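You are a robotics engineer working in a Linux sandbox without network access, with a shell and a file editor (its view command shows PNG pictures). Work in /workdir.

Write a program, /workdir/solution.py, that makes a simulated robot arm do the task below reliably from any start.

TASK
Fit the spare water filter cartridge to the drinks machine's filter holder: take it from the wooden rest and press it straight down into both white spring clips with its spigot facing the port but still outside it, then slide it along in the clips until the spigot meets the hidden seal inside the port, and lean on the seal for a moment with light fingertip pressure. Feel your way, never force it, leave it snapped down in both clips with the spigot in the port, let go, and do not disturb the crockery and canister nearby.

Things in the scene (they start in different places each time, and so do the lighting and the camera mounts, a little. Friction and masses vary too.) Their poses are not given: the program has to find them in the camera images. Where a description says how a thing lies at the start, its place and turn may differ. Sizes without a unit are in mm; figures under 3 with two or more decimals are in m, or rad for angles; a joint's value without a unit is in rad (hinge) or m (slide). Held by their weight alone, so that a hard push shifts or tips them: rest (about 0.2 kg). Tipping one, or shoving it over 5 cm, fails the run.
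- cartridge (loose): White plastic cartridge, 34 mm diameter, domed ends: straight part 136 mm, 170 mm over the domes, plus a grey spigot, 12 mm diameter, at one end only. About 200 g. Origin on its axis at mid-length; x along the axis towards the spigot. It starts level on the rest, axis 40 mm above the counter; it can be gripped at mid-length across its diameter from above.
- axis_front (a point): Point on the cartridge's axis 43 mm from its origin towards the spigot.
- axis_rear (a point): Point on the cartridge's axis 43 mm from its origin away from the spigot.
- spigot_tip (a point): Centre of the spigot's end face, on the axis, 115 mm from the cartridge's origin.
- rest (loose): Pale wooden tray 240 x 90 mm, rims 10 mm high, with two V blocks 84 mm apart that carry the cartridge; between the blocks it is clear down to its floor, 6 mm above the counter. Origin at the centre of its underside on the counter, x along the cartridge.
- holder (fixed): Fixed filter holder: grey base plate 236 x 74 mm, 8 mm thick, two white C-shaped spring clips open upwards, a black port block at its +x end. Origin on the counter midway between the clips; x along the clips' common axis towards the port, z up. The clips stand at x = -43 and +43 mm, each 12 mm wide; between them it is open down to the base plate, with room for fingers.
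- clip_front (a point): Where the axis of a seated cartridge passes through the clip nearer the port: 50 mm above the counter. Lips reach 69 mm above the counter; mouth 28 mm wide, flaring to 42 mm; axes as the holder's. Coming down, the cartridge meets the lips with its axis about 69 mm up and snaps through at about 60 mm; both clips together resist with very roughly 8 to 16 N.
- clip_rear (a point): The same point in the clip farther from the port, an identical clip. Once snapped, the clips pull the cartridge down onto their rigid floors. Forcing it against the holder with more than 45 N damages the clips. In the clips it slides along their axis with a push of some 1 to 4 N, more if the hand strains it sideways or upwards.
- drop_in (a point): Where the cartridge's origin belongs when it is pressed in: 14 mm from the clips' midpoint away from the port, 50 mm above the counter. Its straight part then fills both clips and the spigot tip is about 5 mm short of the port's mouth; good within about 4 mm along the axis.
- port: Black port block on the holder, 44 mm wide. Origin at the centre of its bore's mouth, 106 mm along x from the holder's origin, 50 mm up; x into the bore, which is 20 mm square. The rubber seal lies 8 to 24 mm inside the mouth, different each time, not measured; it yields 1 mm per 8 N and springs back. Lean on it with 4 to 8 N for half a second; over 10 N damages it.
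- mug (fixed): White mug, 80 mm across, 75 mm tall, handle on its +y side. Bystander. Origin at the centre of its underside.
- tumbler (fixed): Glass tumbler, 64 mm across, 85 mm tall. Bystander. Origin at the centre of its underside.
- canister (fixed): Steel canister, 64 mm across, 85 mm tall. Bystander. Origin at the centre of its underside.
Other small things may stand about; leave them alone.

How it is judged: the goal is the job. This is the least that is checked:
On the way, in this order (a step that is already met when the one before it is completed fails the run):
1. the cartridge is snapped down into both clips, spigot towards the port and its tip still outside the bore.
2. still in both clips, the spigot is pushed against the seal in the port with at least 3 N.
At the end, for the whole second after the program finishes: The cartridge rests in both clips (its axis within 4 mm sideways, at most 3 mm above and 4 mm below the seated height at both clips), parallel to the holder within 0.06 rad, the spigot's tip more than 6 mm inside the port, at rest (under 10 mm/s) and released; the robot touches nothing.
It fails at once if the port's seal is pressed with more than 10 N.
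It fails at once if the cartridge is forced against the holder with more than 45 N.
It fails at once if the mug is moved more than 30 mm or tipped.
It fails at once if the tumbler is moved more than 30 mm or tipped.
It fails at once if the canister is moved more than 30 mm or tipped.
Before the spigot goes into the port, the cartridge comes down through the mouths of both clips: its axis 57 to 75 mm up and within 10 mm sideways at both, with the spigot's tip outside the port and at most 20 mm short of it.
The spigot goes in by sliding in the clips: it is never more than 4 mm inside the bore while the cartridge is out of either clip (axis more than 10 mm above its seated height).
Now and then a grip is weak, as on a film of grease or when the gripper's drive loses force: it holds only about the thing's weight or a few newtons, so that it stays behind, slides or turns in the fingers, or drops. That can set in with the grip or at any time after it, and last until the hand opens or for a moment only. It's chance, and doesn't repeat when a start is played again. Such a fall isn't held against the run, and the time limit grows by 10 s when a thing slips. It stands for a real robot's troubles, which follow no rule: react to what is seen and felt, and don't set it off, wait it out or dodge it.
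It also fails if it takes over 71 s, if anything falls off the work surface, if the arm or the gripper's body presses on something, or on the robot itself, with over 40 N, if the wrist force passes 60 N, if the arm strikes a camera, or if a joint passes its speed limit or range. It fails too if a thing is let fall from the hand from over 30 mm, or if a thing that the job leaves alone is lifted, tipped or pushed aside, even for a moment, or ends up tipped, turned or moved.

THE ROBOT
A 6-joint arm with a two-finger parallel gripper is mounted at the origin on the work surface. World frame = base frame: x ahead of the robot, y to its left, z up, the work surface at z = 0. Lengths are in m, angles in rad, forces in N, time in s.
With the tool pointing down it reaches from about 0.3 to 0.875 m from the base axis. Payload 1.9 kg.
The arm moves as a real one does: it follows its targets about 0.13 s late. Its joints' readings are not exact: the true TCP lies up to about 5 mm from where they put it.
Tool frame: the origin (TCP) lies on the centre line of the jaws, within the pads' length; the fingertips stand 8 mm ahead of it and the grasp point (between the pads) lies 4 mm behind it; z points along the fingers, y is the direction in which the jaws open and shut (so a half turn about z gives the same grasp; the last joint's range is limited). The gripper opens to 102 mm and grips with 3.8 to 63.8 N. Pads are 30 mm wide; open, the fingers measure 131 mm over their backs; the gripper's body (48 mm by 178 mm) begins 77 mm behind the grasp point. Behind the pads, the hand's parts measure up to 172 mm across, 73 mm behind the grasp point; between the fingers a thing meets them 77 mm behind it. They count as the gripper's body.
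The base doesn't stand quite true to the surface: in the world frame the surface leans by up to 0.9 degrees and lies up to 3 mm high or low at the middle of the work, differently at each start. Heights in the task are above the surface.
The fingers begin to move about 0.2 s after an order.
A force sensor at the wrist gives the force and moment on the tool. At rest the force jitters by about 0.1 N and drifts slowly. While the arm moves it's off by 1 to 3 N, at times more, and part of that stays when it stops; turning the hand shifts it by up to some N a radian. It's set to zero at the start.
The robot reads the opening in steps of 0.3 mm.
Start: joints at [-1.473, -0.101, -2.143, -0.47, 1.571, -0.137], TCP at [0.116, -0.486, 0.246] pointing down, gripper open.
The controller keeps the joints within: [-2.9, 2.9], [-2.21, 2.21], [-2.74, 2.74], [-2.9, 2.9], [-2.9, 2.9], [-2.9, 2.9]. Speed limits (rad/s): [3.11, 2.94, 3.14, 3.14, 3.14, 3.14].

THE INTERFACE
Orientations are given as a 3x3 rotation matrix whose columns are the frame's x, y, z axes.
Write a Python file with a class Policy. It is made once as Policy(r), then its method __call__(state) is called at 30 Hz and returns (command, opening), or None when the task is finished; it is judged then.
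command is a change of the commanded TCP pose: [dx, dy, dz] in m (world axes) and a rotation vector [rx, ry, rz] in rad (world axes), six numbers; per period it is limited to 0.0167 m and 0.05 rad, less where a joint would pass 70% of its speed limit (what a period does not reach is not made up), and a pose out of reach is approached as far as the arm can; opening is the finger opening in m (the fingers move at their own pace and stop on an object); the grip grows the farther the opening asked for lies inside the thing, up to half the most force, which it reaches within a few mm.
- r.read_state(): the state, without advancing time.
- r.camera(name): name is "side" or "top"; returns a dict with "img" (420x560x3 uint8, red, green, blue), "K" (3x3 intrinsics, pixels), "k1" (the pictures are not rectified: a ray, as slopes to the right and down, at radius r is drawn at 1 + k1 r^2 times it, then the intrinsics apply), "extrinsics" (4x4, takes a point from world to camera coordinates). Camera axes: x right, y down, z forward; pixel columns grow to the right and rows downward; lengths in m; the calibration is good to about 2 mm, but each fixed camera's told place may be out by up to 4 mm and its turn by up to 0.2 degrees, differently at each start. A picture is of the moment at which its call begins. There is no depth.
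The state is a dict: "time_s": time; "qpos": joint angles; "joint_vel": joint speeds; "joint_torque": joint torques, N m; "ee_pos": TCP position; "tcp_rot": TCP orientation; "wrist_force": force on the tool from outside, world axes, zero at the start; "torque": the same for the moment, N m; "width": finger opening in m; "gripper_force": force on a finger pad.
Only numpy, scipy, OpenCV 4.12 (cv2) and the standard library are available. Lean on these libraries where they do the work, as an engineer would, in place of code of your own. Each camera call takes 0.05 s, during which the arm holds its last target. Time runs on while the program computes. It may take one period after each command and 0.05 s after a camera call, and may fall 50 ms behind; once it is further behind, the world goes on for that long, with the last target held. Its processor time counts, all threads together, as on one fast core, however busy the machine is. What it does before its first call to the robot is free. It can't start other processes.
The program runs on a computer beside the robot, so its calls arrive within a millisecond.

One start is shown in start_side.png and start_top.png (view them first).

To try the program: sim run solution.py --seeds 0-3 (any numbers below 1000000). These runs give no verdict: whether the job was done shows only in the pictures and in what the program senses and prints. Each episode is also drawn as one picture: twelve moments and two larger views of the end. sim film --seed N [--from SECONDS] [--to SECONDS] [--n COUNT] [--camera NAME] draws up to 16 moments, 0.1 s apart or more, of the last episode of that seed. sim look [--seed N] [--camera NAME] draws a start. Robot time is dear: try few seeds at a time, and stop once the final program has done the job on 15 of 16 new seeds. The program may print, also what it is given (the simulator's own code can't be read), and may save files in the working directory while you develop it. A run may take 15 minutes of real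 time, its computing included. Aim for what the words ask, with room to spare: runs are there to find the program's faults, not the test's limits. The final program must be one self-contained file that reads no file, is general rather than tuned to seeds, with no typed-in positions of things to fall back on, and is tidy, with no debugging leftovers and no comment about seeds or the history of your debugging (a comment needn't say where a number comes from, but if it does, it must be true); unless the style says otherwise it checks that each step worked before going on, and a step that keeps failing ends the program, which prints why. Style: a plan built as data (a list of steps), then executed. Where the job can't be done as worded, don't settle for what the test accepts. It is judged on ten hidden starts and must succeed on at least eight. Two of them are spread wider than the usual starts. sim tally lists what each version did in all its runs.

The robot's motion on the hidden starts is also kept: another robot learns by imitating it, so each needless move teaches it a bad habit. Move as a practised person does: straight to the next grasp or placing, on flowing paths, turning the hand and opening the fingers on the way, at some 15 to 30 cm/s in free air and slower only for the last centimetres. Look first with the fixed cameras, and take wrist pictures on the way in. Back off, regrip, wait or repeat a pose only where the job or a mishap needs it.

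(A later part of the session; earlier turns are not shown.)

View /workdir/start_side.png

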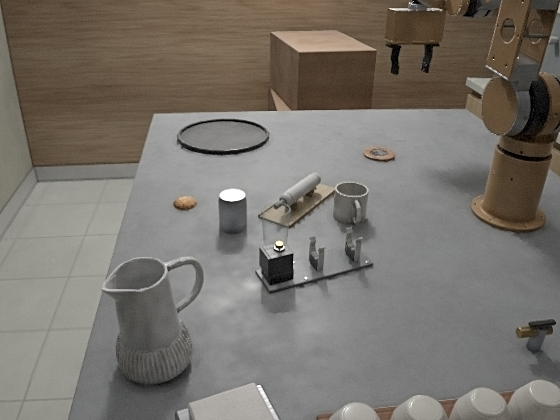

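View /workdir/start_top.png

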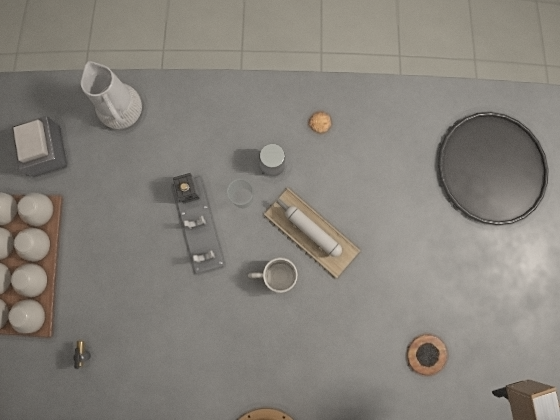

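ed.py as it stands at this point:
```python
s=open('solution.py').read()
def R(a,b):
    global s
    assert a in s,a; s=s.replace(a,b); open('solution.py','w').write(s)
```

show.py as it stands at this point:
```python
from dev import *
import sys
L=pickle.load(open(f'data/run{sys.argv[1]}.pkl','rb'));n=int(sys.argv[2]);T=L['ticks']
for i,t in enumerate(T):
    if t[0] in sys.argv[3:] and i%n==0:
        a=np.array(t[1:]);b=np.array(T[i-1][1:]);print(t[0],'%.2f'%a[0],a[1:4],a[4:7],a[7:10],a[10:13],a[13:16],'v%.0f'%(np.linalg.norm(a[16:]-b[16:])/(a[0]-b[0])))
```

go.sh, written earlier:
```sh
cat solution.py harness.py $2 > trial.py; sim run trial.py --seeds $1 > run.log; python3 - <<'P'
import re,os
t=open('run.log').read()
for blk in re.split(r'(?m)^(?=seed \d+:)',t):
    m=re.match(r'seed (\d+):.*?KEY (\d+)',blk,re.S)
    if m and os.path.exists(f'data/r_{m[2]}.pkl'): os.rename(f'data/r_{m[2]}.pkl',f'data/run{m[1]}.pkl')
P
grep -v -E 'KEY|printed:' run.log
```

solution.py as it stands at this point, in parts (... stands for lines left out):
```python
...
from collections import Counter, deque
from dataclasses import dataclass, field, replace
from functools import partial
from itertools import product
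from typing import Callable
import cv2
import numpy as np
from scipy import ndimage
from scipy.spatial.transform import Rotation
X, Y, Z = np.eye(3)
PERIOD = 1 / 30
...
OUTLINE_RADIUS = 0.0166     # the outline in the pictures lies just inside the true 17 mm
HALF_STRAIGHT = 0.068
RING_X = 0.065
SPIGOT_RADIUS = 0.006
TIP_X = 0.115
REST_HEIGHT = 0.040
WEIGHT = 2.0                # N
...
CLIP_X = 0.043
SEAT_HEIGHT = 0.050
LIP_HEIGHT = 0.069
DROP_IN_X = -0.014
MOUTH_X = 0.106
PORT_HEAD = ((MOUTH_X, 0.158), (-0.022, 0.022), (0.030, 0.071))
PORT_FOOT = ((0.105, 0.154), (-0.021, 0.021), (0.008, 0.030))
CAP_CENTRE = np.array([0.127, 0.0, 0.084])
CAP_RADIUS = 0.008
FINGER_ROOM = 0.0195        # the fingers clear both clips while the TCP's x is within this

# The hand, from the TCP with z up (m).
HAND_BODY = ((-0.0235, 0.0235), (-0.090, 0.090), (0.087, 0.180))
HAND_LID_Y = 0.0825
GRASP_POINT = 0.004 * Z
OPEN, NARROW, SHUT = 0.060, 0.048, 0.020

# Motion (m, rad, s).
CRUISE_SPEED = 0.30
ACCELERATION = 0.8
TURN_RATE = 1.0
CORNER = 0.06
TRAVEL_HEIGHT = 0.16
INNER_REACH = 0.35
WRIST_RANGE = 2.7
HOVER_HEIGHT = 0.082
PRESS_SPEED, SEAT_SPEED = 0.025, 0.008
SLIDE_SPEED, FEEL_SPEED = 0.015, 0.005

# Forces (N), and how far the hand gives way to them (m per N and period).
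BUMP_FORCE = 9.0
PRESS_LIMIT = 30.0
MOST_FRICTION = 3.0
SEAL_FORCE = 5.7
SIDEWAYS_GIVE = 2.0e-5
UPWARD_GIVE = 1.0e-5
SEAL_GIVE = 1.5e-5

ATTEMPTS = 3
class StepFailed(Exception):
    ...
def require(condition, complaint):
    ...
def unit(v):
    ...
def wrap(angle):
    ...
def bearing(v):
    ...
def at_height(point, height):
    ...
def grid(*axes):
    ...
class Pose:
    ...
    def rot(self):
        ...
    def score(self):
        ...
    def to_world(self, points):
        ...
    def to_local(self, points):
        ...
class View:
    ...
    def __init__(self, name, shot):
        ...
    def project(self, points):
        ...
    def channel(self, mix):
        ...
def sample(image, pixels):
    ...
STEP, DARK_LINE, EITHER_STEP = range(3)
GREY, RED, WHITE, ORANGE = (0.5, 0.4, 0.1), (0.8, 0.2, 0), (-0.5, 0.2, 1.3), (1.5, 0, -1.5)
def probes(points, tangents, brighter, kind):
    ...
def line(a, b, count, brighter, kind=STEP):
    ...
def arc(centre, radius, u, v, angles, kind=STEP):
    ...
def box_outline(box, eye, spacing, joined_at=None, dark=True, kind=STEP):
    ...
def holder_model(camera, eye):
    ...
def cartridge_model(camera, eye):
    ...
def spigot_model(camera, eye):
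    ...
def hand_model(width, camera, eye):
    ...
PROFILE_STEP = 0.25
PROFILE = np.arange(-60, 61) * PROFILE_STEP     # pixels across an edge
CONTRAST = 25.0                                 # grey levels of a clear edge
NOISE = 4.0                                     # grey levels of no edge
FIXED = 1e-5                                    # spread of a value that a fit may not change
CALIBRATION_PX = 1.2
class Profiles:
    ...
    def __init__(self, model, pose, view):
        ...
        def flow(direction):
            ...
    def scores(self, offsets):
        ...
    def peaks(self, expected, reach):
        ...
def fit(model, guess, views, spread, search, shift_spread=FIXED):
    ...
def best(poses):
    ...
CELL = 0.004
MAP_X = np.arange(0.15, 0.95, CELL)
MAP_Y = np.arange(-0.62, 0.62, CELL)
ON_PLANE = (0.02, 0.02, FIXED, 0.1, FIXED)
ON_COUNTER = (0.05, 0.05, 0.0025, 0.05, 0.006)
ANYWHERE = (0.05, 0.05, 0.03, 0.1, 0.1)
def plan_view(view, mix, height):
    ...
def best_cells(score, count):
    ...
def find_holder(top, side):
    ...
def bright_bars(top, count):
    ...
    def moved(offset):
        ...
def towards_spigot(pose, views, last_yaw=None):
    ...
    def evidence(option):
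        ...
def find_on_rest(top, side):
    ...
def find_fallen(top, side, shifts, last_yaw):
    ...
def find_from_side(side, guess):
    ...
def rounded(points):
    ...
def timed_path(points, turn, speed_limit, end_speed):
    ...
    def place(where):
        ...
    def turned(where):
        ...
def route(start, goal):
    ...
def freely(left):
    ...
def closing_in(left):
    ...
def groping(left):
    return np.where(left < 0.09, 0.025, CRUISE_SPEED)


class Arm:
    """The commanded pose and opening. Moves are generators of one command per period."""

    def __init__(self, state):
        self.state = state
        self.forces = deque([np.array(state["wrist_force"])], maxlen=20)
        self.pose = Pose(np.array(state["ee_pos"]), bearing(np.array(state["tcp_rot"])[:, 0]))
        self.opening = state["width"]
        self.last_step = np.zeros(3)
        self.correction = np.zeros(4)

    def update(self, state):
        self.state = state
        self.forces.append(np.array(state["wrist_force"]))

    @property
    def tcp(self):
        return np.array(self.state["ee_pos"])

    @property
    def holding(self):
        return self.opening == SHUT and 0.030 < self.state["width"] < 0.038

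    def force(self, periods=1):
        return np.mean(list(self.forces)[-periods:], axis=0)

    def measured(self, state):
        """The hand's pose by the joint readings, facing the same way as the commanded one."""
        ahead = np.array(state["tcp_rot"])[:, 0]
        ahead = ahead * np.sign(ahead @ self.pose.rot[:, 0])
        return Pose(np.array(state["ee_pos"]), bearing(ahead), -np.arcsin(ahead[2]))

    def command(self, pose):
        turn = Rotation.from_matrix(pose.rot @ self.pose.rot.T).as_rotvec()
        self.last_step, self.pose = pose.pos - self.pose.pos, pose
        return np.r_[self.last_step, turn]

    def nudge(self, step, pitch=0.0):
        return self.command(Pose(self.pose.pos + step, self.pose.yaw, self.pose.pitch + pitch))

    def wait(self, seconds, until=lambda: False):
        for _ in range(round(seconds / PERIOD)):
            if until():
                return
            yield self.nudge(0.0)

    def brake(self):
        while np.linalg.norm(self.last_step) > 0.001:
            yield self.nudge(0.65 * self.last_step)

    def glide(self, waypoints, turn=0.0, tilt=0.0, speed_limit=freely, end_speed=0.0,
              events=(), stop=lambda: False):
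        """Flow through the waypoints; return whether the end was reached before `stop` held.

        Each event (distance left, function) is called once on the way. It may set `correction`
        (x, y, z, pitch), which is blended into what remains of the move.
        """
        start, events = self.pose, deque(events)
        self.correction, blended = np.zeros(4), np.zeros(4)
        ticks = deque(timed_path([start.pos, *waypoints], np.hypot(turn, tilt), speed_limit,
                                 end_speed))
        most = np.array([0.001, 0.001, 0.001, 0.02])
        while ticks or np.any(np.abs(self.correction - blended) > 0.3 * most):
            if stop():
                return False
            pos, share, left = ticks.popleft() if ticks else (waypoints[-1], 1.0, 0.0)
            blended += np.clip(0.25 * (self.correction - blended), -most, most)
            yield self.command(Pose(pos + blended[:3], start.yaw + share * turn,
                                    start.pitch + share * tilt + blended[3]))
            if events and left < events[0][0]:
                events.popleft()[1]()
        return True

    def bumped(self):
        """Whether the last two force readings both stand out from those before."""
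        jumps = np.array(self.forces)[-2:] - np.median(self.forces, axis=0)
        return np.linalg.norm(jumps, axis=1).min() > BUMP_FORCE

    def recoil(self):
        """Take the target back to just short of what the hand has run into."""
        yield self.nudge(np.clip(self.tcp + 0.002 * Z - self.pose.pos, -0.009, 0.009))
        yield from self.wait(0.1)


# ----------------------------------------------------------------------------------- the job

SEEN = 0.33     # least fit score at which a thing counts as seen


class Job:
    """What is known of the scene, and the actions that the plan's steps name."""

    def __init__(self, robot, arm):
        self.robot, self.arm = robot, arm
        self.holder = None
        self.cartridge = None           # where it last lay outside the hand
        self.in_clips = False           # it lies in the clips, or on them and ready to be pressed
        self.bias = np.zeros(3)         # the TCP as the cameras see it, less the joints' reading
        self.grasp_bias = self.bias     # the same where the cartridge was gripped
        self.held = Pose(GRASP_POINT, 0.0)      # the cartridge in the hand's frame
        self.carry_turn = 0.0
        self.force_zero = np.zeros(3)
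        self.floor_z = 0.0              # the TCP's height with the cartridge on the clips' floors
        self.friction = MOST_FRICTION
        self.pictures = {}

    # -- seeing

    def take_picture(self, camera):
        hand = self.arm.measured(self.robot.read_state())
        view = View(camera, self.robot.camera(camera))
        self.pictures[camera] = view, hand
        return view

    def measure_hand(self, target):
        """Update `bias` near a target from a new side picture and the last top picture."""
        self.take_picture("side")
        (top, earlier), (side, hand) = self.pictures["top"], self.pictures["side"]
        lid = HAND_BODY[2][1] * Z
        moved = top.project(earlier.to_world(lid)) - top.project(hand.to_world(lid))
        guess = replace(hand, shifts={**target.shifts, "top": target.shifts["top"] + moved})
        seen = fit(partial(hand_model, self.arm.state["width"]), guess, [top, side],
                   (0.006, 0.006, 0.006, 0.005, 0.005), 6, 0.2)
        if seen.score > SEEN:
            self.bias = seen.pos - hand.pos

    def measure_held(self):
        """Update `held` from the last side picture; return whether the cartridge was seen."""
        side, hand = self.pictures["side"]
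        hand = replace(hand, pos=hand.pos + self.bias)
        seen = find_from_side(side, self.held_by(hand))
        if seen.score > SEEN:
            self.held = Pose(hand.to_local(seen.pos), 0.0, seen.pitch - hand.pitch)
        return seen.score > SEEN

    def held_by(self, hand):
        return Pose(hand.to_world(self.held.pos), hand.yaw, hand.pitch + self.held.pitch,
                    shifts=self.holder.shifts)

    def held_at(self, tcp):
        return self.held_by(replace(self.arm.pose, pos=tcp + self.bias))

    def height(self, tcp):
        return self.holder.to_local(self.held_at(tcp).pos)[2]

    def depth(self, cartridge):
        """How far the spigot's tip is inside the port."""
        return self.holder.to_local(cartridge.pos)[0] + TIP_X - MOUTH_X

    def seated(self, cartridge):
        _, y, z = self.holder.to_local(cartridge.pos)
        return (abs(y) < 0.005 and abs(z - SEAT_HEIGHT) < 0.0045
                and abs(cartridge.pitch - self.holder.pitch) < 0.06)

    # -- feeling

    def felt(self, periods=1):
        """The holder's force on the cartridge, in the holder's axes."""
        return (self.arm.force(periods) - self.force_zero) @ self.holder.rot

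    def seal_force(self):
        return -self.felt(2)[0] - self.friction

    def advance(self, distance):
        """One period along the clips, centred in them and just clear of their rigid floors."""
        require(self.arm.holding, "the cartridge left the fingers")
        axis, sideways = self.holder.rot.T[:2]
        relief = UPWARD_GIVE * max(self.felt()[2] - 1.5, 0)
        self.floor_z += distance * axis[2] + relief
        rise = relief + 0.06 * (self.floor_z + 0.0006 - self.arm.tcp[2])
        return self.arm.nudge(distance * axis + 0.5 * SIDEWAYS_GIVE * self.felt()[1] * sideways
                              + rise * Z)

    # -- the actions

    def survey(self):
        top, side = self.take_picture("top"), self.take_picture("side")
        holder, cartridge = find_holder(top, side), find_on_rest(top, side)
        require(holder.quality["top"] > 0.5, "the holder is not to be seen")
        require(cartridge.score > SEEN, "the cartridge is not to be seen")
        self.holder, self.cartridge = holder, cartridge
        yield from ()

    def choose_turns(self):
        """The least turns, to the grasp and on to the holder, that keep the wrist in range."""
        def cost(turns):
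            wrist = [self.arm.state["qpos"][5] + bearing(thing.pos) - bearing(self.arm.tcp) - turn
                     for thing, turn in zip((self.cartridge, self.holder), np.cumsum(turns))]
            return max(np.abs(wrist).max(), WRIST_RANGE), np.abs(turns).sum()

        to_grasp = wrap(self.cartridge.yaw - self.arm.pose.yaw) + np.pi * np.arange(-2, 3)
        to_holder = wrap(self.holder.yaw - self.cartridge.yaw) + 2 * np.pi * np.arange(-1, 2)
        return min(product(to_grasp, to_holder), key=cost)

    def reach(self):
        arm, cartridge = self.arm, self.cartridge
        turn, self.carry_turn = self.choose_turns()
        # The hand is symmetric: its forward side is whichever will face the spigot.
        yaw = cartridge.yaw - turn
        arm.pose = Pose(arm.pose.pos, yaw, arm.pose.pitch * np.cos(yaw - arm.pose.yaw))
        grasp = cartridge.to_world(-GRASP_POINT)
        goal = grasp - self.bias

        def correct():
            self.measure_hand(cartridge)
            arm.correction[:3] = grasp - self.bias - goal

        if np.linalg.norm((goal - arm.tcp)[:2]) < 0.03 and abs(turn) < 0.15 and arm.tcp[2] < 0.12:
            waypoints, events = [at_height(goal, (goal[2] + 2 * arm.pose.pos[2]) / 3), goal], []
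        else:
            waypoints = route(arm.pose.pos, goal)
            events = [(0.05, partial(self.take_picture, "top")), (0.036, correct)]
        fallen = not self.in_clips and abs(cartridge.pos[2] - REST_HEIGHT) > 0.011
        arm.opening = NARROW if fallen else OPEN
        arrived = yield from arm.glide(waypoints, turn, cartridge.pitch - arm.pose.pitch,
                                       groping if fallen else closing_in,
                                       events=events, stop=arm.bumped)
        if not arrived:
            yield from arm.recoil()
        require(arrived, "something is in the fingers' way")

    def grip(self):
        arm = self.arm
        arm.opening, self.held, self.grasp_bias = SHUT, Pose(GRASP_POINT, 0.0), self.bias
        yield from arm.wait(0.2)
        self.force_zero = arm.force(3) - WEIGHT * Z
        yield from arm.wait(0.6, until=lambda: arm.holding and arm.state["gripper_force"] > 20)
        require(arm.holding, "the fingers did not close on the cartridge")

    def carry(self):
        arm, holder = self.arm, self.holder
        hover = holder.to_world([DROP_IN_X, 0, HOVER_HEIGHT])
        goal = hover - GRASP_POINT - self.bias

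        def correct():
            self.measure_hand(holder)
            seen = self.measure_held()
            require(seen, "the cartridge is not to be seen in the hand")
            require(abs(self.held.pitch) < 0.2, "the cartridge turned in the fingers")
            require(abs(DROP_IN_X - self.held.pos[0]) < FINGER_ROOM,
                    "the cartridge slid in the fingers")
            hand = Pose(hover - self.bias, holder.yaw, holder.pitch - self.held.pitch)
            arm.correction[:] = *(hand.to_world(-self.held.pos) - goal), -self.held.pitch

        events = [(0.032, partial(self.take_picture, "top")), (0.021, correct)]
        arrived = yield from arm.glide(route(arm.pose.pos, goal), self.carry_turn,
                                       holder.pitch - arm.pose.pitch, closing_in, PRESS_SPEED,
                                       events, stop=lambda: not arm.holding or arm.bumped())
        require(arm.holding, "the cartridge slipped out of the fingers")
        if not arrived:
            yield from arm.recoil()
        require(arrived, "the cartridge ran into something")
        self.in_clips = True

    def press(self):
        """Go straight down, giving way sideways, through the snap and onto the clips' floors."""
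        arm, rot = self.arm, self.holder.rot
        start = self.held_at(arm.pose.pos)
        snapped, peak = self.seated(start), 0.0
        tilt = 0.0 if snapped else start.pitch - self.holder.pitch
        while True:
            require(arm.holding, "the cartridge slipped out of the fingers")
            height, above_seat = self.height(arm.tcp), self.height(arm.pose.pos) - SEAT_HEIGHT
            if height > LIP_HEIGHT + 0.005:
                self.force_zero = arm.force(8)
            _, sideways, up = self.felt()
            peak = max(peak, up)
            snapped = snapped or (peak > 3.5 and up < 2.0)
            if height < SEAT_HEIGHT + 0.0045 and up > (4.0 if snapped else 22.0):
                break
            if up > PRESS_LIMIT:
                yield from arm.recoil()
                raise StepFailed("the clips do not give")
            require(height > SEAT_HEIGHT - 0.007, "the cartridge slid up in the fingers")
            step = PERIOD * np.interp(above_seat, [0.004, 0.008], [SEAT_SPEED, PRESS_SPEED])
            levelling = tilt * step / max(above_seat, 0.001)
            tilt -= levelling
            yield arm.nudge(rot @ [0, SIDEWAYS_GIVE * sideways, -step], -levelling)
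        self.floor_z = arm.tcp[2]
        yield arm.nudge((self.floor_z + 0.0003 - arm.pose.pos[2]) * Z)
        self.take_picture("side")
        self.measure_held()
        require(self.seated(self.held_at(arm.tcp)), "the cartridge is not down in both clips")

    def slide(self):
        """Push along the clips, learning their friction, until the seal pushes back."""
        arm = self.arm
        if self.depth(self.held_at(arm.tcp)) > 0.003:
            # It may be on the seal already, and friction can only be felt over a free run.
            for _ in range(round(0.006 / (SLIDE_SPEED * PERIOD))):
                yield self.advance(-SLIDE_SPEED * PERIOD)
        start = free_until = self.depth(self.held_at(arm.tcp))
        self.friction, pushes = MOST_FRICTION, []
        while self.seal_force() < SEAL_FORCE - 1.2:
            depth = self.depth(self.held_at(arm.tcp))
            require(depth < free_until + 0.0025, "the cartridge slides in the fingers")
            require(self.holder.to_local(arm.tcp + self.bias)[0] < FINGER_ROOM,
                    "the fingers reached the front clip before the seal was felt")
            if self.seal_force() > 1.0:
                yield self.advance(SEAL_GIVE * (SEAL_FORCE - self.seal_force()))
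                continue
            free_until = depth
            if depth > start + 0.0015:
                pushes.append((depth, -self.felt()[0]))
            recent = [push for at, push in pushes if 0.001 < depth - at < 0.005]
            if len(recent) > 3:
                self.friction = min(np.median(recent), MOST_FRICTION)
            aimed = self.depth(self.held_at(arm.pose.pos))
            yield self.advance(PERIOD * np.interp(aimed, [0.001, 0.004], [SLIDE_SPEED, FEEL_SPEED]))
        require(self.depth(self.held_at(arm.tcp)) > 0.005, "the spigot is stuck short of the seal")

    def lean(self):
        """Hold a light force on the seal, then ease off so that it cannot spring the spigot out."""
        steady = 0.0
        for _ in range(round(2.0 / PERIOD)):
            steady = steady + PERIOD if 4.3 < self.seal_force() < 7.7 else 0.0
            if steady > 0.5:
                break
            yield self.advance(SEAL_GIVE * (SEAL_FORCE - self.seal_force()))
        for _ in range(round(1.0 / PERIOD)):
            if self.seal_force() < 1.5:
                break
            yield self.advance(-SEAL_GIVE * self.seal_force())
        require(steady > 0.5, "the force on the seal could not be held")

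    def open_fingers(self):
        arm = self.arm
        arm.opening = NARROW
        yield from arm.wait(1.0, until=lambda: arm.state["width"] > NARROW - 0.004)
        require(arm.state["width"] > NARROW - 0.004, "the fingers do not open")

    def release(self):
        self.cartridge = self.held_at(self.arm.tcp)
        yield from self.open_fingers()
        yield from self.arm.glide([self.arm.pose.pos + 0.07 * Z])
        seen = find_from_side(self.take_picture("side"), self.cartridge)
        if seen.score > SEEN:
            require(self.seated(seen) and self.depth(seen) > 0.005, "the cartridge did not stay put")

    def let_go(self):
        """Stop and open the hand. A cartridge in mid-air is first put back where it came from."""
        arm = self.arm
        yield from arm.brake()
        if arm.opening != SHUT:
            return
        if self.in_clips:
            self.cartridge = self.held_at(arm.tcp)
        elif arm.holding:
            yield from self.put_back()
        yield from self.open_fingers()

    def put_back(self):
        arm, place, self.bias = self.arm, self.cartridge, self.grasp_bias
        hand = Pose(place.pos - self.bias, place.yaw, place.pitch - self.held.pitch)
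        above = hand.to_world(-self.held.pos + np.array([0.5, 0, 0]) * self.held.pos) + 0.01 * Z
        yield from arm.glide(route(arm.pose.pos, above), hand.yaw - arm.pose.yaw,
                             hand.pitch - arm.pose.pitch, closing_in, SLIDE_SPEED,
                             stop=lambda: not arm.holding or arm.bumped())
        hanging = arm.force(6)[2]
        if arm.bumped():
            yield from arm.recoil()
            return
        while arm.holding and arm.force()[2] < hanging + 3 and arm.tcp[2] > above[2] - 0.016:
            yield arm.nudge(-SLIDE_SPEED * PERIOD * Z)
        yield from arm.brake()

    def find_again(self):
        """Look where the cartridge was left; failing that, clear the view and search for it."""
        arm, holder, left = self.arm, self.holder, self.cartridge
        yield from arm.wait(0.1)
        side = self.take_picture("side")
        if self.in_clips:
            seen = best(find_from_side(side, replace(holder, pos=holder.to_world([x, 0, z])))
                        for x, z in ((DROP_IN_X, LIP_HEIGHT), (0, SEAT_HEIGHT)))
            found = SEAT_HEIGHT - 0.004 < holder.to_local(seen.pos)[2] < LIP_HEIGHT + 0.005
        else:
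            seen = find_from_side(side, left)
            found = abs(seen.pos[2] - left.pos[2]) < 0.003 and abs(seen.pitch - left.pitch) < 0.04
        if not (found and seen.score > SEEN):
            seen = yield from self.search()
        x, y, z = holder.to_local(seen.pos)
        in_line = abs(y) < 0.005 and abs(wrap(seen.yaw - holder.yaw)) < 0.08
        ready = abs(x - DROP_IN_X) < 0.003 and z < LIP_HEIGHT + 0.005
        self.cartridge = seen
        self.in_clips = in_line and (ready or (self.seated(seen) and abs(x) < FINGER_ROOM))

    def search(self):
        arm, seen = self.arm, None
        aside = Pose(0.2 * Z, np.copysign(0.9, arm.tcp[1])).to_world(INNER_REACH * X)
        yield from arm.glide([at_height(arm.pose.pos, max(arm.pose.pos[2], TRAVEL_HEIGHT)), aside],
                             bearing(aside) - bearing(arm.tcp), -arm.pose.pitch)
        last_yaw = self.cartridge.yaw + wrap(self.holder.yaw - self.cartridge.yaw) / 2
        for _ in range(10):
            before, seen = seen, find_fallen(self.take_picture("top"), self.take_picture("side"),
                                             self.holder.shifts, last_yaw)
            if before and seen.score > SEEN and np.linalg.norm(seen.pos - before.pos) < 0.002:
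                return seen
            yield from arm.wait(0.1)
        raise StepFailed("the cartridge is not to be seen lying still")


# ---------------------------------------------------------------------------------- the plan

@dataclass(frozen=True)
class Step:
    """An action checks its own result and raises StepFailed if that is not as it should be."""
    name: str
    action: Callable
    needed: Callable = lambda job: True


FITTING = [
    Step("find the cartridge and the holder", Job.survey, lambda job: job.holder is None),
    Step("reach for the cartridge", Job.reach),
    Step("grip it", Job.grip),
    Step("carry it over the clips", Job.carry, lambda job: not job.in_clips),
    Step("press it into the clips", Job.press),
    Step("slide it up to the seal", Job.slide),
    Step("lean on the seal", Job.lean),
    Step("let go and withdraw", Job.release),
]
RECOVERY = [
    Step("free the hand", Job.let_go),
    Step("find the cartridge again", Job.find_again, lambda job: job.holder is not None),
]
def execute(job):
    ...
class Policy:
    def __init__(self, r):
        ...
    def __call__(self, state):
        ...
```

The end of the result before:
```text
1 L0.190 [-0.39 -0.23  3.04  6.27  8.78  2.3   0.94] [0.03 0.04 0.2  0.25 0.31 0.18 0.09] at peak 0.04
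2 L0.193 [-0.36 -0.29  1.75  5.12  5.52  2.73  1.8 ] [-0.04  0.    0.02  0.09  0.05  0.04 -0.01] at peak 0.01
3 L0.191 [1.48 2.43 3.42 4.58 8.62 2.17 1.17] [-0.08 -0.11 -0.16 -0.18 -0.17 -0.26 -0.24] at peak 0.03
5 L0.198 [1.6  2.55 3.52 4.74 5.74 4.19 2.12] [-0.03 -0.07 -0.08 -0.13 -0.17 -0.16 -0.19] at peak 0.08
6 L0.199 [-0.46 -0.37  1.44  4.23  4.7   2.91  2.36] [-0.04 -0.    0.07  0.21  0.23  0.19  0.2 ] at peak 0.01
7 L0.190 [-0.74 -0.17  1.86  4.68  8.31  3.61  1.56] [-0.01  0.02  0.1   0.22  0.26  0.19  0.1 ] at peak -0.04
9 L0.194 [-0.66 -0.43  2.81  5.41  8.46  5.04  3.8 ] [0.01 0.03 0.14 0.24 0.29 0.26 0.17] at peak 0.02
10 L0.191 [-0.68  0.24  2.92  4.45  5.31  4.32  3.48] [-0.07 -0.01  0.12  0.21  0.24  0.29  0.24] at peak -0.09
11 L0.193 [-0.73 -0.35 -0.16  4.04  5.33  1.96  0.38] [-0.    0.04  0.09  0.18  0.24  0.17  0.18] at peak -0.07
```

```bash
cd /workdir; python3 - <<'E'
from ed import R
R('SEEN = 0.33','SEEN = 0.36')
R('''GRASP_POINT = 0.004 * Z
''','''SENSOR_HEIGHT = 0.192       # of the force sensor above the grasp point
GRASP_POINT = 0.004 * Z
''')
R('''        self.forces = deque([np.array(state["wrist_force"])], maxlen=20)
''','''        self.loads = deque(maxlen=20)
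''')
R('''        self.forces.append(np.array(state["wrist_force"]))''','''        self.loads.append(np.array([state["wrist_force"], state["torque"]]))''')
R('''    def force(self, periods=1):
        return np.mean(list(self.forces)[-periods:], axis=0)
''','''    def load(self, periods=1):
        """Force and moment at the wrist, as two rows, averaged over the last periods."""
        return np.mean(list(self.loads)[-periods:], axis=0)
''')
R('''        jumps = np.array(self.forces)[-2:] - np.median(self.forces, axis=0)
''','''        forces = np.array(self.loads)[:, 0]
        jumps = forces[-2:] - np.median(forces, axis=0)
''')
R('self.force_zero = np.zeros(3)','self.free_load = np.zeros((2, 3))       # at the wrist, with the cartridge hanging free')
R('''        return (self.arm.force(periods) - self.force_zero) @ self.holder.rot
''','''        return (self.arm.load(periods) - self.free_load)[0] @ self.holder.rot

    def seesaw(self):
        """The holder's pitching moment on the cartridge, about the point between the clips."""
        force, moment = (self.arm.load() - self.free_load) @ self.holder.rot
        sensor = self.holder.to_local(self.arm.tcp + self.bias)[0] * X + SENSOR_HEIGHT * Z
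        return (moment + np.cross(sensor, force))[1]
''')
R('self.force_zero = arm.force(3) - WEIGHT * Z','self.free_load = arm.load(3) - [WEIGHT * Z, np.zeros(3)]')
R('self.force_zero = arm.force(8)','self.free_load = arm.load(8)')
R('hanging = arm.force(6)[2]','hanging = arm.load(6)[0, 2]');R('arm.force()[2]','arm.load()[0, 2]')
R('''        self.floor_z = arm.tcp[2]
''','''
    def bed(self):
        """Rock about the clip whose floor was met first, until both floors bear the load."""
        arm = self.arm
        for _ in range(round(2.0 / PERIOD)):
            (_, sideways, up), moment = self.felt(), self.seesaw()
            if up > 4.0 and abs(moment) < 0.6 * CLIP_X * up:
                break
            rock = np.clip(0.008 * moment, -0.002, 0.002)
            rise = UPWARD_GIVE * (up - BED_FORCE) - CLIP_X * abs(rock)
            yield arm.nudge(self.holder.rot @ [0, SIDEWAYS_GIVE * sideways, rise], rock)
        else:
            raise StepFailed("the clips' floors do not both bear it")
        self.floor_z = arm.tcp[2]
''')
R('MOST_FRICTION = 3.0','BED_FORCE = 7.0\nMOST_FRICTION = 3.0')
R('''    Step("slide it''','''    Step("bed it in both clips", Job.bed),
    Step("slide it''')
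R('''            self.held = Pose(hand.to_local(seen.pos), 0.0, seen.pitch - hand.pitch)
''','''            tilt = seen.pitch - hand.pitch
            self.held = Pose(hand.to_local(seen.pos), 0.0, tilt if abs(tilt) > LEAST_TILT else 0.0)
''')
R('''counts as seen
''','''counts as seen
LEAST_TILT = 0.04   # a smaller tilt in the fingers is within the side camera's error
''');R('SEEN = 0.36     #','SEEN = 0.36         #')
R('self.holder.pitch) < 0.06','self.holder.pitch) < 2 * LEAST_TILT')
R('< 0.003 and abs(seen.pitch - left.pitch) < 0.04','< 0.004 and abs(seen.pitch - left.pitch) < 0.06')
E
cat > f.py <<'E'
MODE=open('/workdir/mode').read().split()
def fault(st,out):
    j=CUR['job'];t=st['time_s']-CUR['t0'];s=CUR['step'];m=MODE[0]
    if out[1]!=SHUT:
        if CUR.get('on'): CUR['done']=1
        return out
    if CUR.get('done'): return out
    if not CUR.get('on'):
        x=float(MODE[1])
        if (m=='stay' and s=='grip') or (m=='drop' and s=='carry' and t>x) or (m=='press' and s=='press' and j.height(j.arm.tcp)<x) or (m=='slide' and s=='slide' and t>x):
            CUR['on']=st['time_s'];print('  INJECT',m,'%.1f'%st['time_s'])
        else: return out
    if m=='stay' and s=='carry' and t>.15: return out
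    if m=='drop' and st['time_s']-CUR['on']>.2: return out
    return out[0],.0365
E
bash go.sh 4,8; echo stay 0 >mode; bash go.sh 12 f.py;  echo press .072 >mode; bash go.sh 13 f.py; echo slide .7 >mode; bash go.sh 14 f.py; echo drop 1.0 >mode; bash go.sh 15-16 f.py
```

```text
seed 4: ran (16.97 s, 0.17 s of it while the program computed)
  peaks (forces smoothed over 0.04 s; joint_speed as a share of its limit): {'wrist_N': 7.67, 'joint_speed': 0.22}
     hand reach [-0.3 -1.3 -4.2] [44.9 71.7]
     hand carry [-2.2  0.5 -0.8] [36.3 56.9]
     cart carry 6.5s [-16.3   0.1 113.8] d [ 0.1 -0.  -2. ] pitch 0.6 q 0.57 depth -7.3
     cart bed 8.8s [-13.6  -0.9  49.5] d [-0.2 -0.  -0.6] pitch 0.7 q 0.46 depth -4.6
     cart release 15.6s [12.1 -1.5 49.9] d [-0.2 -0.  -0.5] pitch 0.6 q 0.41 depth 21.1
    The cartridge is fitted.
     SUM snap 7.8 lat 5.1 | fric 1.0 seal max 5.2 total max 6.3 depth 21.2 z 50.4 y -1.4
seed 8: ran (14.4 s, 0.17 s of it while the program computed)
  peaks (forces smoothed over 0.04 s; joint_speed as a share of its limit): {'wrist_N': 8.35, 'joint_speed': 0.23}
     hand reach [ 0.2 -2.4  0.5] [38.5 74.7]
     hand carry [-2.3  0.9  3.6] [45.8 63.9]
     cart carry 6.1s [-15.3   3.9 114. ] d [ 1.3 -0.  -1.3] pitch 0.0 q 0.55 depth -6.3
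     cart bed 8.1s [-14.    1.7  52.2] d [-0.1 -0.   0. ] pitch -0.0 q 0.59 depth -5.0
     cart release 13.1s [ 2.6  1.5 52.3] d [-0.5  0.  -0.8] pitch -0.3 q 0.67 depth 11.6
    The cartridge is fitted.
     SUM snap 7.3 lat 6.0 | fric 1.0 seal max 5.0 total max 6.0 depth 12.2 z 53.0 y 1.5
seed 4 drawn, picture: /workdir/pics/film_27_4.png
seed 8 drawn, picture: /workdir/pics/film_27_8.png
2 run
seed 12: ran (19.5 s, 0.15 s of it while the program computed)
  peaks (forces smoothed over 0.04 s; joint_speed as a share of its limit): {'wrist_N': 7.91, 'joint_speed': 0.28}
     hand reach [-1.7 -0.7 -0.8] [28.6 66.2]
      INJECT stay 4.4
    Could not carry it over the clips: the cartridge slipped out of the fingers.
     cart find_again 6.2s [-83.3 462.   36.8] d [-0.1 -0.  -1.2] pitch -0.1 q 0.71 depth -74.3
     hand reach [-0.6  3.5  2. ] [32.8 66.7]
     hand carry [1.4 3.  1.3] [44.8 71.7]
     cart carry 10.9s [-11.1  -0.8 112.5] d [1.4 0.  0.2] pitch -0.2 q 0.72 depth -2.1
     cart bed 13.2s [-14.1  -1.9  50.3] d [-0.3  0.   0.4] pitch -0.7 q 0.68 depth -5.1
     cart release 18.1s [ 3.6 -1.9 50.3] d [-0.1  0.  -0.9] pitch -0.4 q 0.74 depth 12.6
    The cartridge is fitted.
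     SUM snap 8.7 lat 4.6 | fric 0.7 seal max 5.3 total max 6.0 depth 12.8 z 51.1 y -1.9
seed 12 drawn, picture: /workdir/pics/film_28_12.png
1 run
seed 13: ran (19.39 s, 0.17 s of it while the program computed)
  peaks (forces smoothed over 0.04 s; joint_speed as a share of its limit): {'wrist_N': 13.51, 'joint_speed': 0.29}
     hand reach [-0.7  4.6  2.5] [34.4 81.6]
     hand carry [2.  7.2 3.8] [35.2 71.5]
     cart carry 6.9s [-13.1   2.7 114.3] d [-0.6 -0.   0.6] pitch 0.4 q 0.68 depth -4.1
      INJECT press 7.9
    Could not press it into the clips: the cartridge slid up in the fingers.
     cart find_again 10.5s [-12.9  -0.   64.9] d [ 1.1 -0.  -4.1] pitch -0.5 q 0.66 depth -3.9
     cart find_again 10.5s [-12.9  -0.   65. ] d [-12.9  -0.   15. ] pitch -0.6 q 0.66 depth -3.9
     cart bed 12.6s [-11.3   1.2  52.7] d [ 0.  -0.   0.3] pitch 0.8 q 0.59 depth -2.3
     cart release 18.0s [ 6.1  2.3 52.7] d [-0.7 -0.  -0.8] pitch 0.7 q 0.73 depth 15.1
    The cartridge is fitted.
     SUM snap 14.2 lat 8.8 | fric 1.0 seal max 5.2 total max 6.2 depth 16.0 z 53.4 y 2.2
seed 13 drawn, picture: /workdir/pics/film_29_13.png
1 run
seed 14: ran (24.73 s, 0.2 s of it while the program computed)
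  peaks (forces smoothed over 0.04 s; joint_speed as a share of its limit): {'wrist_N': 6.82, 'joint_speed': 0.27}
     hand reach [-3.   1.8  1.2] [27.6 81.5]
     hand carry [-0.3  4.6  1.5] [38.1 62.1]
     cart carry 7.3s [-13.6   2.  109.5] d [-2.1 -0.  -3.1] pitch -0.2 q 0.73 depth -4.6
     cart bed 9.8s [-13.3  -2.   49.5] d [ 0.  -0.   0.7] pitch -0.8 q 0.60 depth -4.3
      INJECT slide 10.6
    Could not slide it up to the seal: the fingers reached the front clip before the seal was felt.
     cart find_again 15.6s [-7.2 -0.  70. ] d [ 6.8 -0.   1. ] pitch -18.5 q 0.35 depth 1.8
     cart find_again 15.6s [-4.2 -0.  50.2] d [-4.2 -0.   0.2] pitch -0.6 q 0.53 depth 4.8
     cart bed 16.7s [-4.6 -0.8 49.5] d [-0.7 -0.  -1.1] pitch -0.8 q 0.61 depth 4.4
     cart release 23.4s [10.7 -1.2 49.9] d [-0.4 -0.  -0.5] pitch -0.4 q 0.62 depth 19.7
    The cartridge is fitted.
     SUM snap 7.8 lat 4.5 | fric 0.7 seal max 5.2 total max 5.9 depth 20.1 z 50.4 y -1.2
seed 14 drawn, picture: /workdir/pics/film_30_14.png
1 run
seed 15: stopped at 11.40 s: the force at the wrist passed 60 N (11.4 s, 1.14 s of it while the program computed)
  peaks (forces smoothed over 0.04 s; joint_speed as a share of its limit): {'wrist_N': 60.64, 'joint_speed': 0.27}
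     hand reach [-1.9  2.3  2.4] [33.4 68.2]
      INJECT drop 4.7
    Could not carry it over the clips: the cartridge slipped out of the fingers.
     cart find_again 5.8s [  66.8 -269.6    6.9] d [  4.8   0.  -30.7] pitch 5.5 q 0.50 depth 75.8
     fallen 7.5s [569.5  53.6  15.3] [-16.6   0.4] [93.7 66.8]
     fallen 8.2s [569.5  53.5  15.5] [-16.6   0.5] [92.3 66.1]
seed 16: ran (28.25 s, 1.13 s of it while the program computed)
  peaks (forces smoothed over 0.04 s; joint_speed as a share of its limit): {'wrist_N': 14.98, 'joint_speed': 0.31}
     hand reach [-1.7 -3.3 -0.3] [36.9 87.3]
      INJECT drop 5.7
    Could not carry it over the clips: the cartridge slipped out of the fingers.
     cart find_again 6.9s [-10.4 374.3  35.1] d [13.3 -0.  -3.7] pitch 0.5 q 0.35 depth -1.4
     fallen 8.7s [511.6  69.7  18.4] [44.9  0.6] [92.6 59.1]
     fallen 9.4s [511.6  69.6  18.4] [44.8  0.6] [92.8 59. ]
     hand reach [-0.9 -2.8  0.5] [39.9 88. ]
     hand carry [-0.5 -3.3  0.2] [34.8 62.1]
     cart carry 18.2s [-14.6  -1.  110.9] d [-0.4 -0.  -1.1] pitch -0.0 q 0.68 depth -5.6
     cart bed 20.7s [-12.5  -1.5  50.8] d [0.  0.  0.2] pitch 0.1 q 0.67 depth -3.5
     cart release 26.9s [ 9.8 -0.8 50.9] d [-0.   0.  -0.9] pitch -0.1 q 0.71 depth 18.8
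    The cartridge is fitted.
     SUM snap 16.1 lat 3.7 | fric 0.4 seal max 5.3 total max 5.7 depth 18.9 z 51.8 y -0.8
seed 15 drawn, picture: /workdir/pics/film_32_15.png
seed 16 drawn, picture: /workdir/pics/film_32_16.png
2 run
```

View /workdir/pics/film_32_15.png

View /workdir/pics/film_32_16.png

```bash
cd /workdir; python3 show.py 16 2 press bed; python3 show.py 13 2 grip press bed | tail -26; python3 show.py 14 1 bed
```

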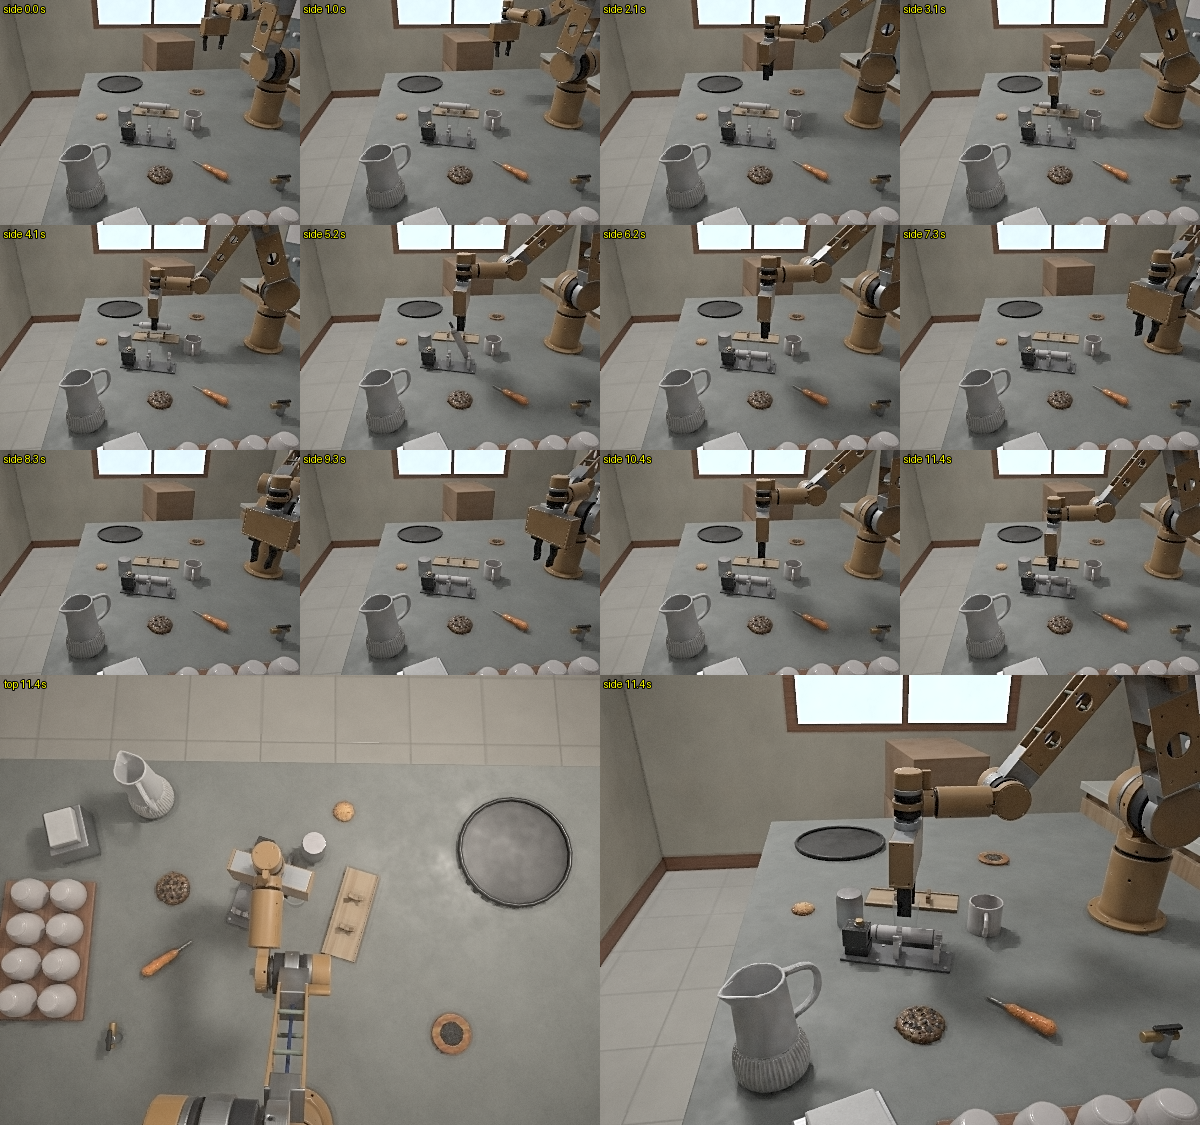

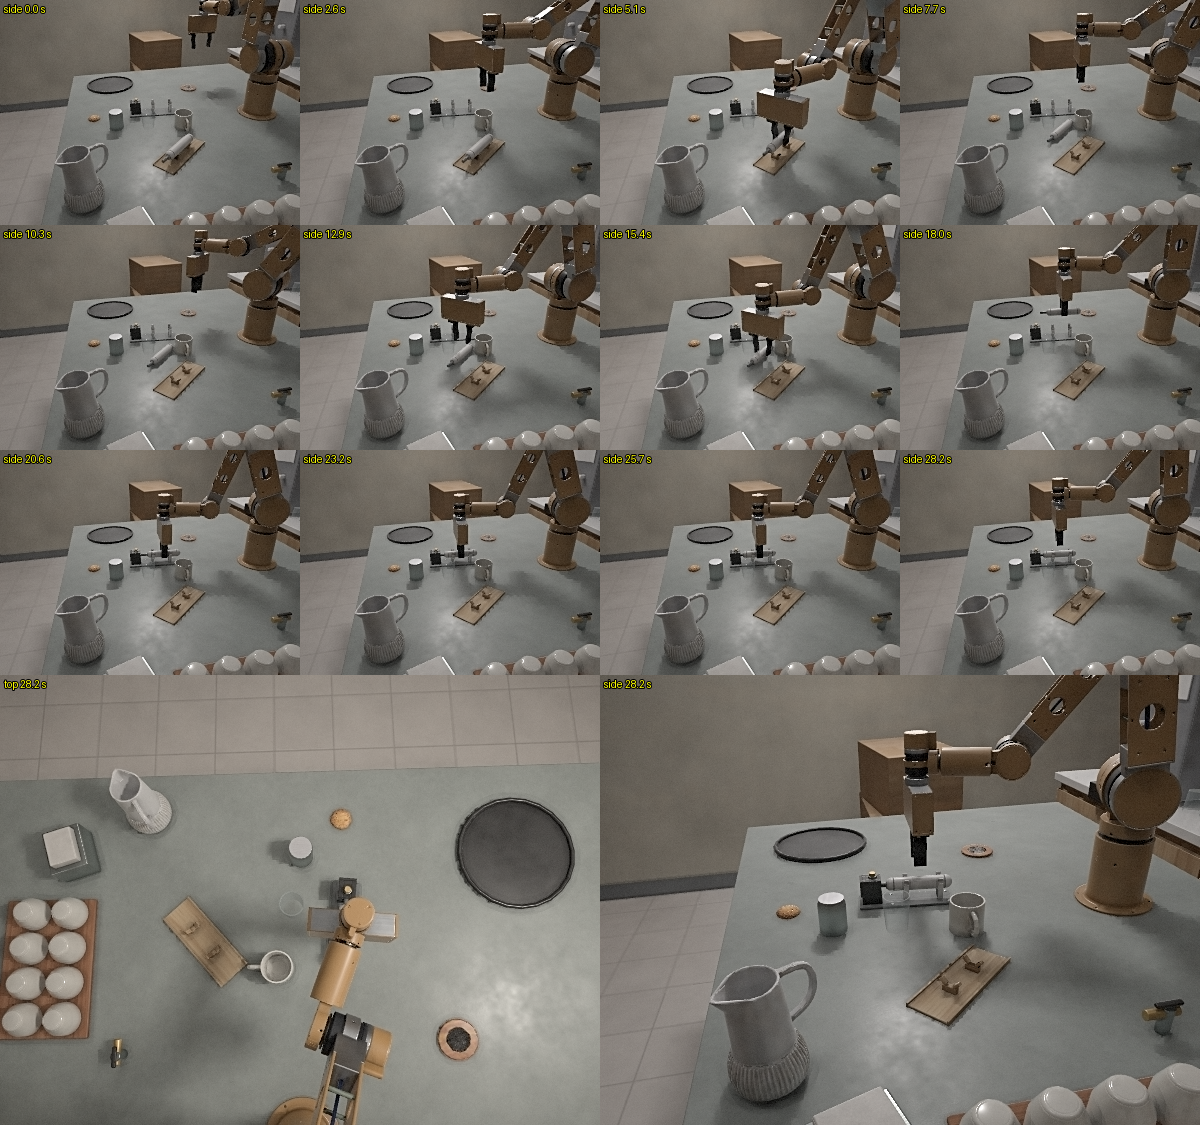

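```text
press 18.65 [-13.96  -0.59  86.94] [ 0.04 -0.57  5.84] [ 0.2   0.13 -0.17] [ 0. -0.  0.] [ 3.   33.38 31.89] v53
press 18.72 [-14.1   -0.4   84.13] [-0.1  -0.39  4.69] [-0.35 -0.18 -0.55] [ 0.02 -0.01  0.01] [ 3.   33.38 31.89] v39
press 18.78 [-14.05  -0.31  82.11] [-0.06 -0.29  4.34] [-0.29 -0.26 -0.42] [ 0.01 -0.01 -0.  ] [ 3.   33.38 31.89] v28
press 18.85 [-13.88  -0.3   80.59] [ 0.11 -0.27  4.48] [-0.16 -0.27 -0.14] [ 0.01 -0.01  0.  ] [ 3.   33.38 31.89] v22
press 18.92 [-13.73  -0.31  79.13] [ 0.26 -0.28  4.69] [-0.01  0.17  0.25] [ 0.02 -0.01 -0.  ] [ 3.   33.38 31.89] v22
press 18.98 [-13.7   -0.3   77.52] [ 0.3  -0.29  4.75] [-0.02  0.29  0.11] [ 0.01 -0.   -0.  ] [ 3.   33.38 31.89] v25
press 19.05 [-13.75  -0.28  75.77] [ 0.25 -0.27  4.66] [-0.08  0.22 -0.24] [ 0.03 -0.02 -0.  ] [ 3.   33.38 31.89] v27
press 19.12 [-13.81  -0.22  73.98] [ 0.18 -0.21  4.54] [0.03 0.03 0.29] [-0.01  0.01  0.  ] [ 3.   33.38 31.89] v27
press 19.18 [-13.87  -0.2   72.21] [ 0.13 -0.19  4.43] [ 0.28 -0.13 -0.13] [ 0.    0.   -0.01] [ 3.   33.38 31.89] v26
press 19.25 [-13.89  -0.21  70.49] [ 0.11 -0.18  4.38] [ 0.07 -0.78  0.81] [-0.15  0.03 -0.  ] [ 3.   33.38 31.89] v25
press 19.32 [-13.57  -0.38  69.13] [ 0.43 -0.27  4.69] [-0.04 -1.83  3.68] [-0.39  0.06 -0.04] [ 3.   33.7  31.89] v21
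press 19.38 [-13.24  -0.49  67.8 ] [ 0.76 -0.31  5.03] [ 0.12 -1.5   6.01] [-0.33  0.02 -0.05] [ 3.   33.7  31.89] v21
press 19.45 [-13.    -0.55  66.39] [ 1.   -0.32  5.28] [ 0.18 -1.3   7.89] [-0.27 -0.03 -0.04] [ 3.   33.7  31.89] v22
press 19.52 [-12.87  -0.59  64.85] [ 1.13 -0.31  5.41] [ 0.13 -1.2   8.11] [-0.25 -0.07 -0.04] [ 3.   33.7  31.89] v23
press 19.58 [-12.81  -0.6   63.22] [ 1.19 -0.27  5.45] [ 0.77 -1.27  7.47] [-0.24 -0.12 -0.04] [ 3.   33.7  31.89] v25
press 19.65 [-12.86  -0.59  61.47] [ 1.13 -0.21  5.18] [ 0.26 -1.3   6.2 ] [-0.28 -0.16 -0.06] [ 3.   33.7  31.89] v27
press 19.72 [-13.06  -0.54  59.58] [ 0.94 -0.08  4.39] [ 0.93 -2.51  4.4 ] [-0.37 -0.21 -0.06] [ 3.   33.7  31.89] v29
press 19.78 [-13.52  -0.43  57.54] [0.48 0.14 3.16] [ 1.48 -2.73  1.96] [-0.58 -0.24 -0.07] [ 3.  33.7 31.9] v32
press 19.85 [-14.13  -0.31  55.69] [-0.14  0.4   1.9 ] [ 1.27 -3.51 -0.01] [-0.71 -0.17 -0.09] [ 3.  33.7 31.9] v28
press 19.92 [-14.54  -0.29  54.39] [-0.54  0.55  1.13] [ 1.01 -3.5  -0.56] [-0.71 -0.1  -0.1 ] [ 3.  33.7 31.9] v18
press 19.98 [-14.65  -0.42  53.64] [-0.65  0.53  0.93] [ 0.59 -2.29 -0.89] [-0.51  0.01 -0.07] [ 3.  33.7 31.9] v10
press 20.05 [-14.6   -0.55  53.21] [-0.6   0.46  1.02] [ 0.4  -1.7  -1.05] [-0.35  0.05 -0.06] [ 3.  33.7 31.9] v6
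press 20.12 [-14.51  -0.63  52.83] [-0.51  0.44  1.18] [ 0.19 -1.3  -0.97] [-0.26  0.05 -0.05] [ 3.   33.7  31.89] v6
press 20.18 [-14.42  -0.7   52.41] [-0.42  0.41  1.29] [ 0.29 -0.69 -0.64] [-0.17  0.03 -0.06] [ 3.   33.7  31.89] v7
press 20.25 [-14.38  -0.76  51.92] [-0.39  0.37  1.34] [ 0.18 -0.48 -0.63] [-0.12  0.02 -0.04] [ 3.   33.38 31.89] v8
press 20.32 [-14.38  -0.81  51.4 ] [-0.38  0.33  1.35] [ 0.42 -0.26 -0.26] [-0.05 -0.   -0.01] [ 3.   33.38 31.89] v8
press 20.38 [-14.37  -0.86  50.88] [-0.37  0.28  1.36] [0.01 0.21 1.48] [ 0.04  0.12 -0.04] [ 3.   33.38 31.89] v8
bed 20.45 [-14.04  -0.96  50.68] [-0.06  0.15  1.35] [-1.77  0.66  7.47] [ 0.15  0.59 -0.01] [ 3.   33.38 31.89] v7
bed 20.52 [-13.53  -1.1   50.64] [ 0.45 -0.04  1.41] [-2.77  1.16 11.29] [ 0.28  0.83 -0.01] [ 3.   33.38 31.89] v8
bed 20.58 [-13.1   -1.22  50.64] [ 0.86 -0.2   1.52] [-3.    1.53 12.18] [0.37 0.86 0.01] [ 3.   33.38 31.89] v5
bed 20.65 [-12.71  -1.4   50.61] [ 1.24 -0.49  1.5 ] [-4.26  2.89 15.25] [ 0.62  1.03 -0.  ] [ 3.   33.38 31.89] v6
press 9.88 [-13.88   1.64  44.48] [ 0.05 -0.07  1.58] [ 0.31 -0.08  2.43] [-0.    0.01 -0.01] [ 3.  36.5  0. ] v8
press 9.94 [-13.87   1.63  43.95] [ 0.05 -0.08  1.59] [0.15 0.05 2.27] [-0.    0.01  0.01] [ 3.  36.5  0. ] v8
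press 10.01 [-13.87   1.63  43.42] [ 0.06 -0.08  1.59] [-0.09  0.01  2.16] [ 0.01 -0.   -0.  ] [ 3.  36.5  0. ] v8
grip 11.06 [-12.06  -0.47  64.14] [ 0.88 -0.47 -0.9 ] [-0.28  0.38  2.16] [ 0.01  0.01 -0.01] [ 3.  59.9  0. ] v32
grip 11.12 [-12.16  -0.42  65.66] [ 0.78 -0.42  0.62] [-0.24 -0.09  2.1 ] [0.01 0.   0.01] [ 3.  59.9  0. ] v19
grip 11.19 [-12.29  -0.35  66.04] [ 0.65 -0.35  1.  ] [-0.07 -0.12  2.09] [ 0.    0.   -0.01] [ 3.  59.9  0. ] v3
grip 11.26 [-12.61  -0.22  65.74] [ 0.33 -0.22  0.7 ] [-0.08  0.3   1.98] [-0.    0.01  0.  ] [ 3.   56.47  0.  ] v6
grip 11.32 [-12.76  -0.18  65.61] [ 0.18 -0.18  0.58] [-0.11  0.25  1.84] [-0.    0.01 -0.01] [ 3.  41.5  0. ] v2
press 11.39 [-12.63   1.11  65.25] [0.31 0.87 1.88] [2.77 6.87 2.29] [ 1.32 -0.53  0.09] [ 3.   33.38 31.9 ] v11
press 11.46 [-12.62   1.06  65.15] [0.31 0.57 3.44] [1.34 6.43 6.96] [ 1.29 -0.36  0.06] [ 3.   33.38 31.9 ] v3
press 11.53 [-12.63   1.    64.51] [0.3  0.23 4.47] [-0.04  7.1   7.95] [ 1.35 -0.21  0.05] [ 3.   33.38 31.9 ] v13
press 11.59 [-12.85   1.11  62.99] [0.07 0.09 4.62] [0.5  6.11 6.63] [ 1.21 -0.27  0.05] [ 3.   33.38 31.9 ] v26
press 11.66 [-13.26   1.29  60.94] [-0.35  0.07  4.17] [0.8  4.62 4.08] [ 0.95 -0.27  0.05] [ 3.   33.38 31.9 ] v33
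press 11.72 [-13.85   1.47  58.66] [-0.93  0.1   3.12] [0.64 3.91 1.69] [ 0.77 -0.2   0.02] [ 3.   33.38 31.9 ] v36
press 11.79 [-14.36   1.56  56.5 ] [-1.45  0.04  1.85] [0.47 3.21 0.  ] [ 0.65 -0.08  0.03] [ 3.   33.38 31.9 ] v32
press 11.86 [-14.57   1.63  54.81] [-1.66  0.    0.84] [ 0.3   2.82 -1.33] [0.56 0.01 0.  ] [ 3.   33.38 31.9 ] v23
press 11.93 [-14.42   1.66  53.84] [-1.51 -0.08  0.39] [-0.15  2.58 -1.38] [0.53 0.1  0.  ] [ 3.   33.38 31.9 ] v13
press 11.99 [-14.1    1.64  53.39] [-1.19 -0.19  0.48] [-0.31  2.36 -1.58] [0.5  0.18 0.02] [ 3.   33.38 31.9 ] v7
press 12.06 [-13.77   1.64  53.18] [-0.86 -0.28  0.8 ] [-0.56  2.12 -1.63] [0.47 0.19 0.02] [ 3.   33.38 31.9 ] v6
press 12.12 [-13.46   1.64  53.01] [-0.55 -0.36  1.17] [-0.5   2.08 -1.51] [0.42 0.16 0.03] [ 3.   33.38 31.9 ] v5
press 12.19 [-13.15   1.63  52.8 ] [-0.25 -0.45  1.49] [-0.79  1.91 -0.25] [0.41 0.21 0.03] [ 3.   33.38 31.9 ] v6
press 12.26 [-12.82   1.55  52.64] [ 0.08 -0.62  1.86] [-1.89  2.42  2.56] [0.48 0.52 0.  ] [ 3.   33.38 31.9 ] v6
bed 12.32 [-12.48   1.47  52.48] [ 0.4  -0.81  1.91] [-3.22  2.75  6.7 ] [ 0.55  0.87 -0.  ] [ 3.   33.38 31.9 ] v5
bed 12.39 [-12.1    1.34  52.45] [ 0.77 -1.07  1.99] [-4.81  3.42  9.52] [ 0.67  1.17 -0.01] [ 3.   33.38 31.9 ] v6
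bed 12.46 [-11.78   1.28  52.44] [ 1.08 -1.27  2.12] [-4.95  3.59  9.97] [0.67 1.16 0.  ] [ 3.   33.38 31.9 ] v3
bed 12.53 [-11.52   1.24  52.43] [ 1.32 -1.44  2.19] [-5.31  3.28 12.21] [0.66 1.24 0.02] [ 3.   33.38 31.9 ] v4
bed 9.80 [-13.54  -1.84  48.8 ] [ 0.41  0.09 -0.3 ] [-2.06  1.98  5.05] [0.44 0.2  0.  ] [ 3.   33.38 31.89] v7
bed 16.67 [-4.01 -0.69 50.64] [ 0.15 -0.55 -0.3 ] [-1.85 -1.71  4.94] [-0.35  0.4  -0.03] [ 0.27 33.7  31.88] v2
```

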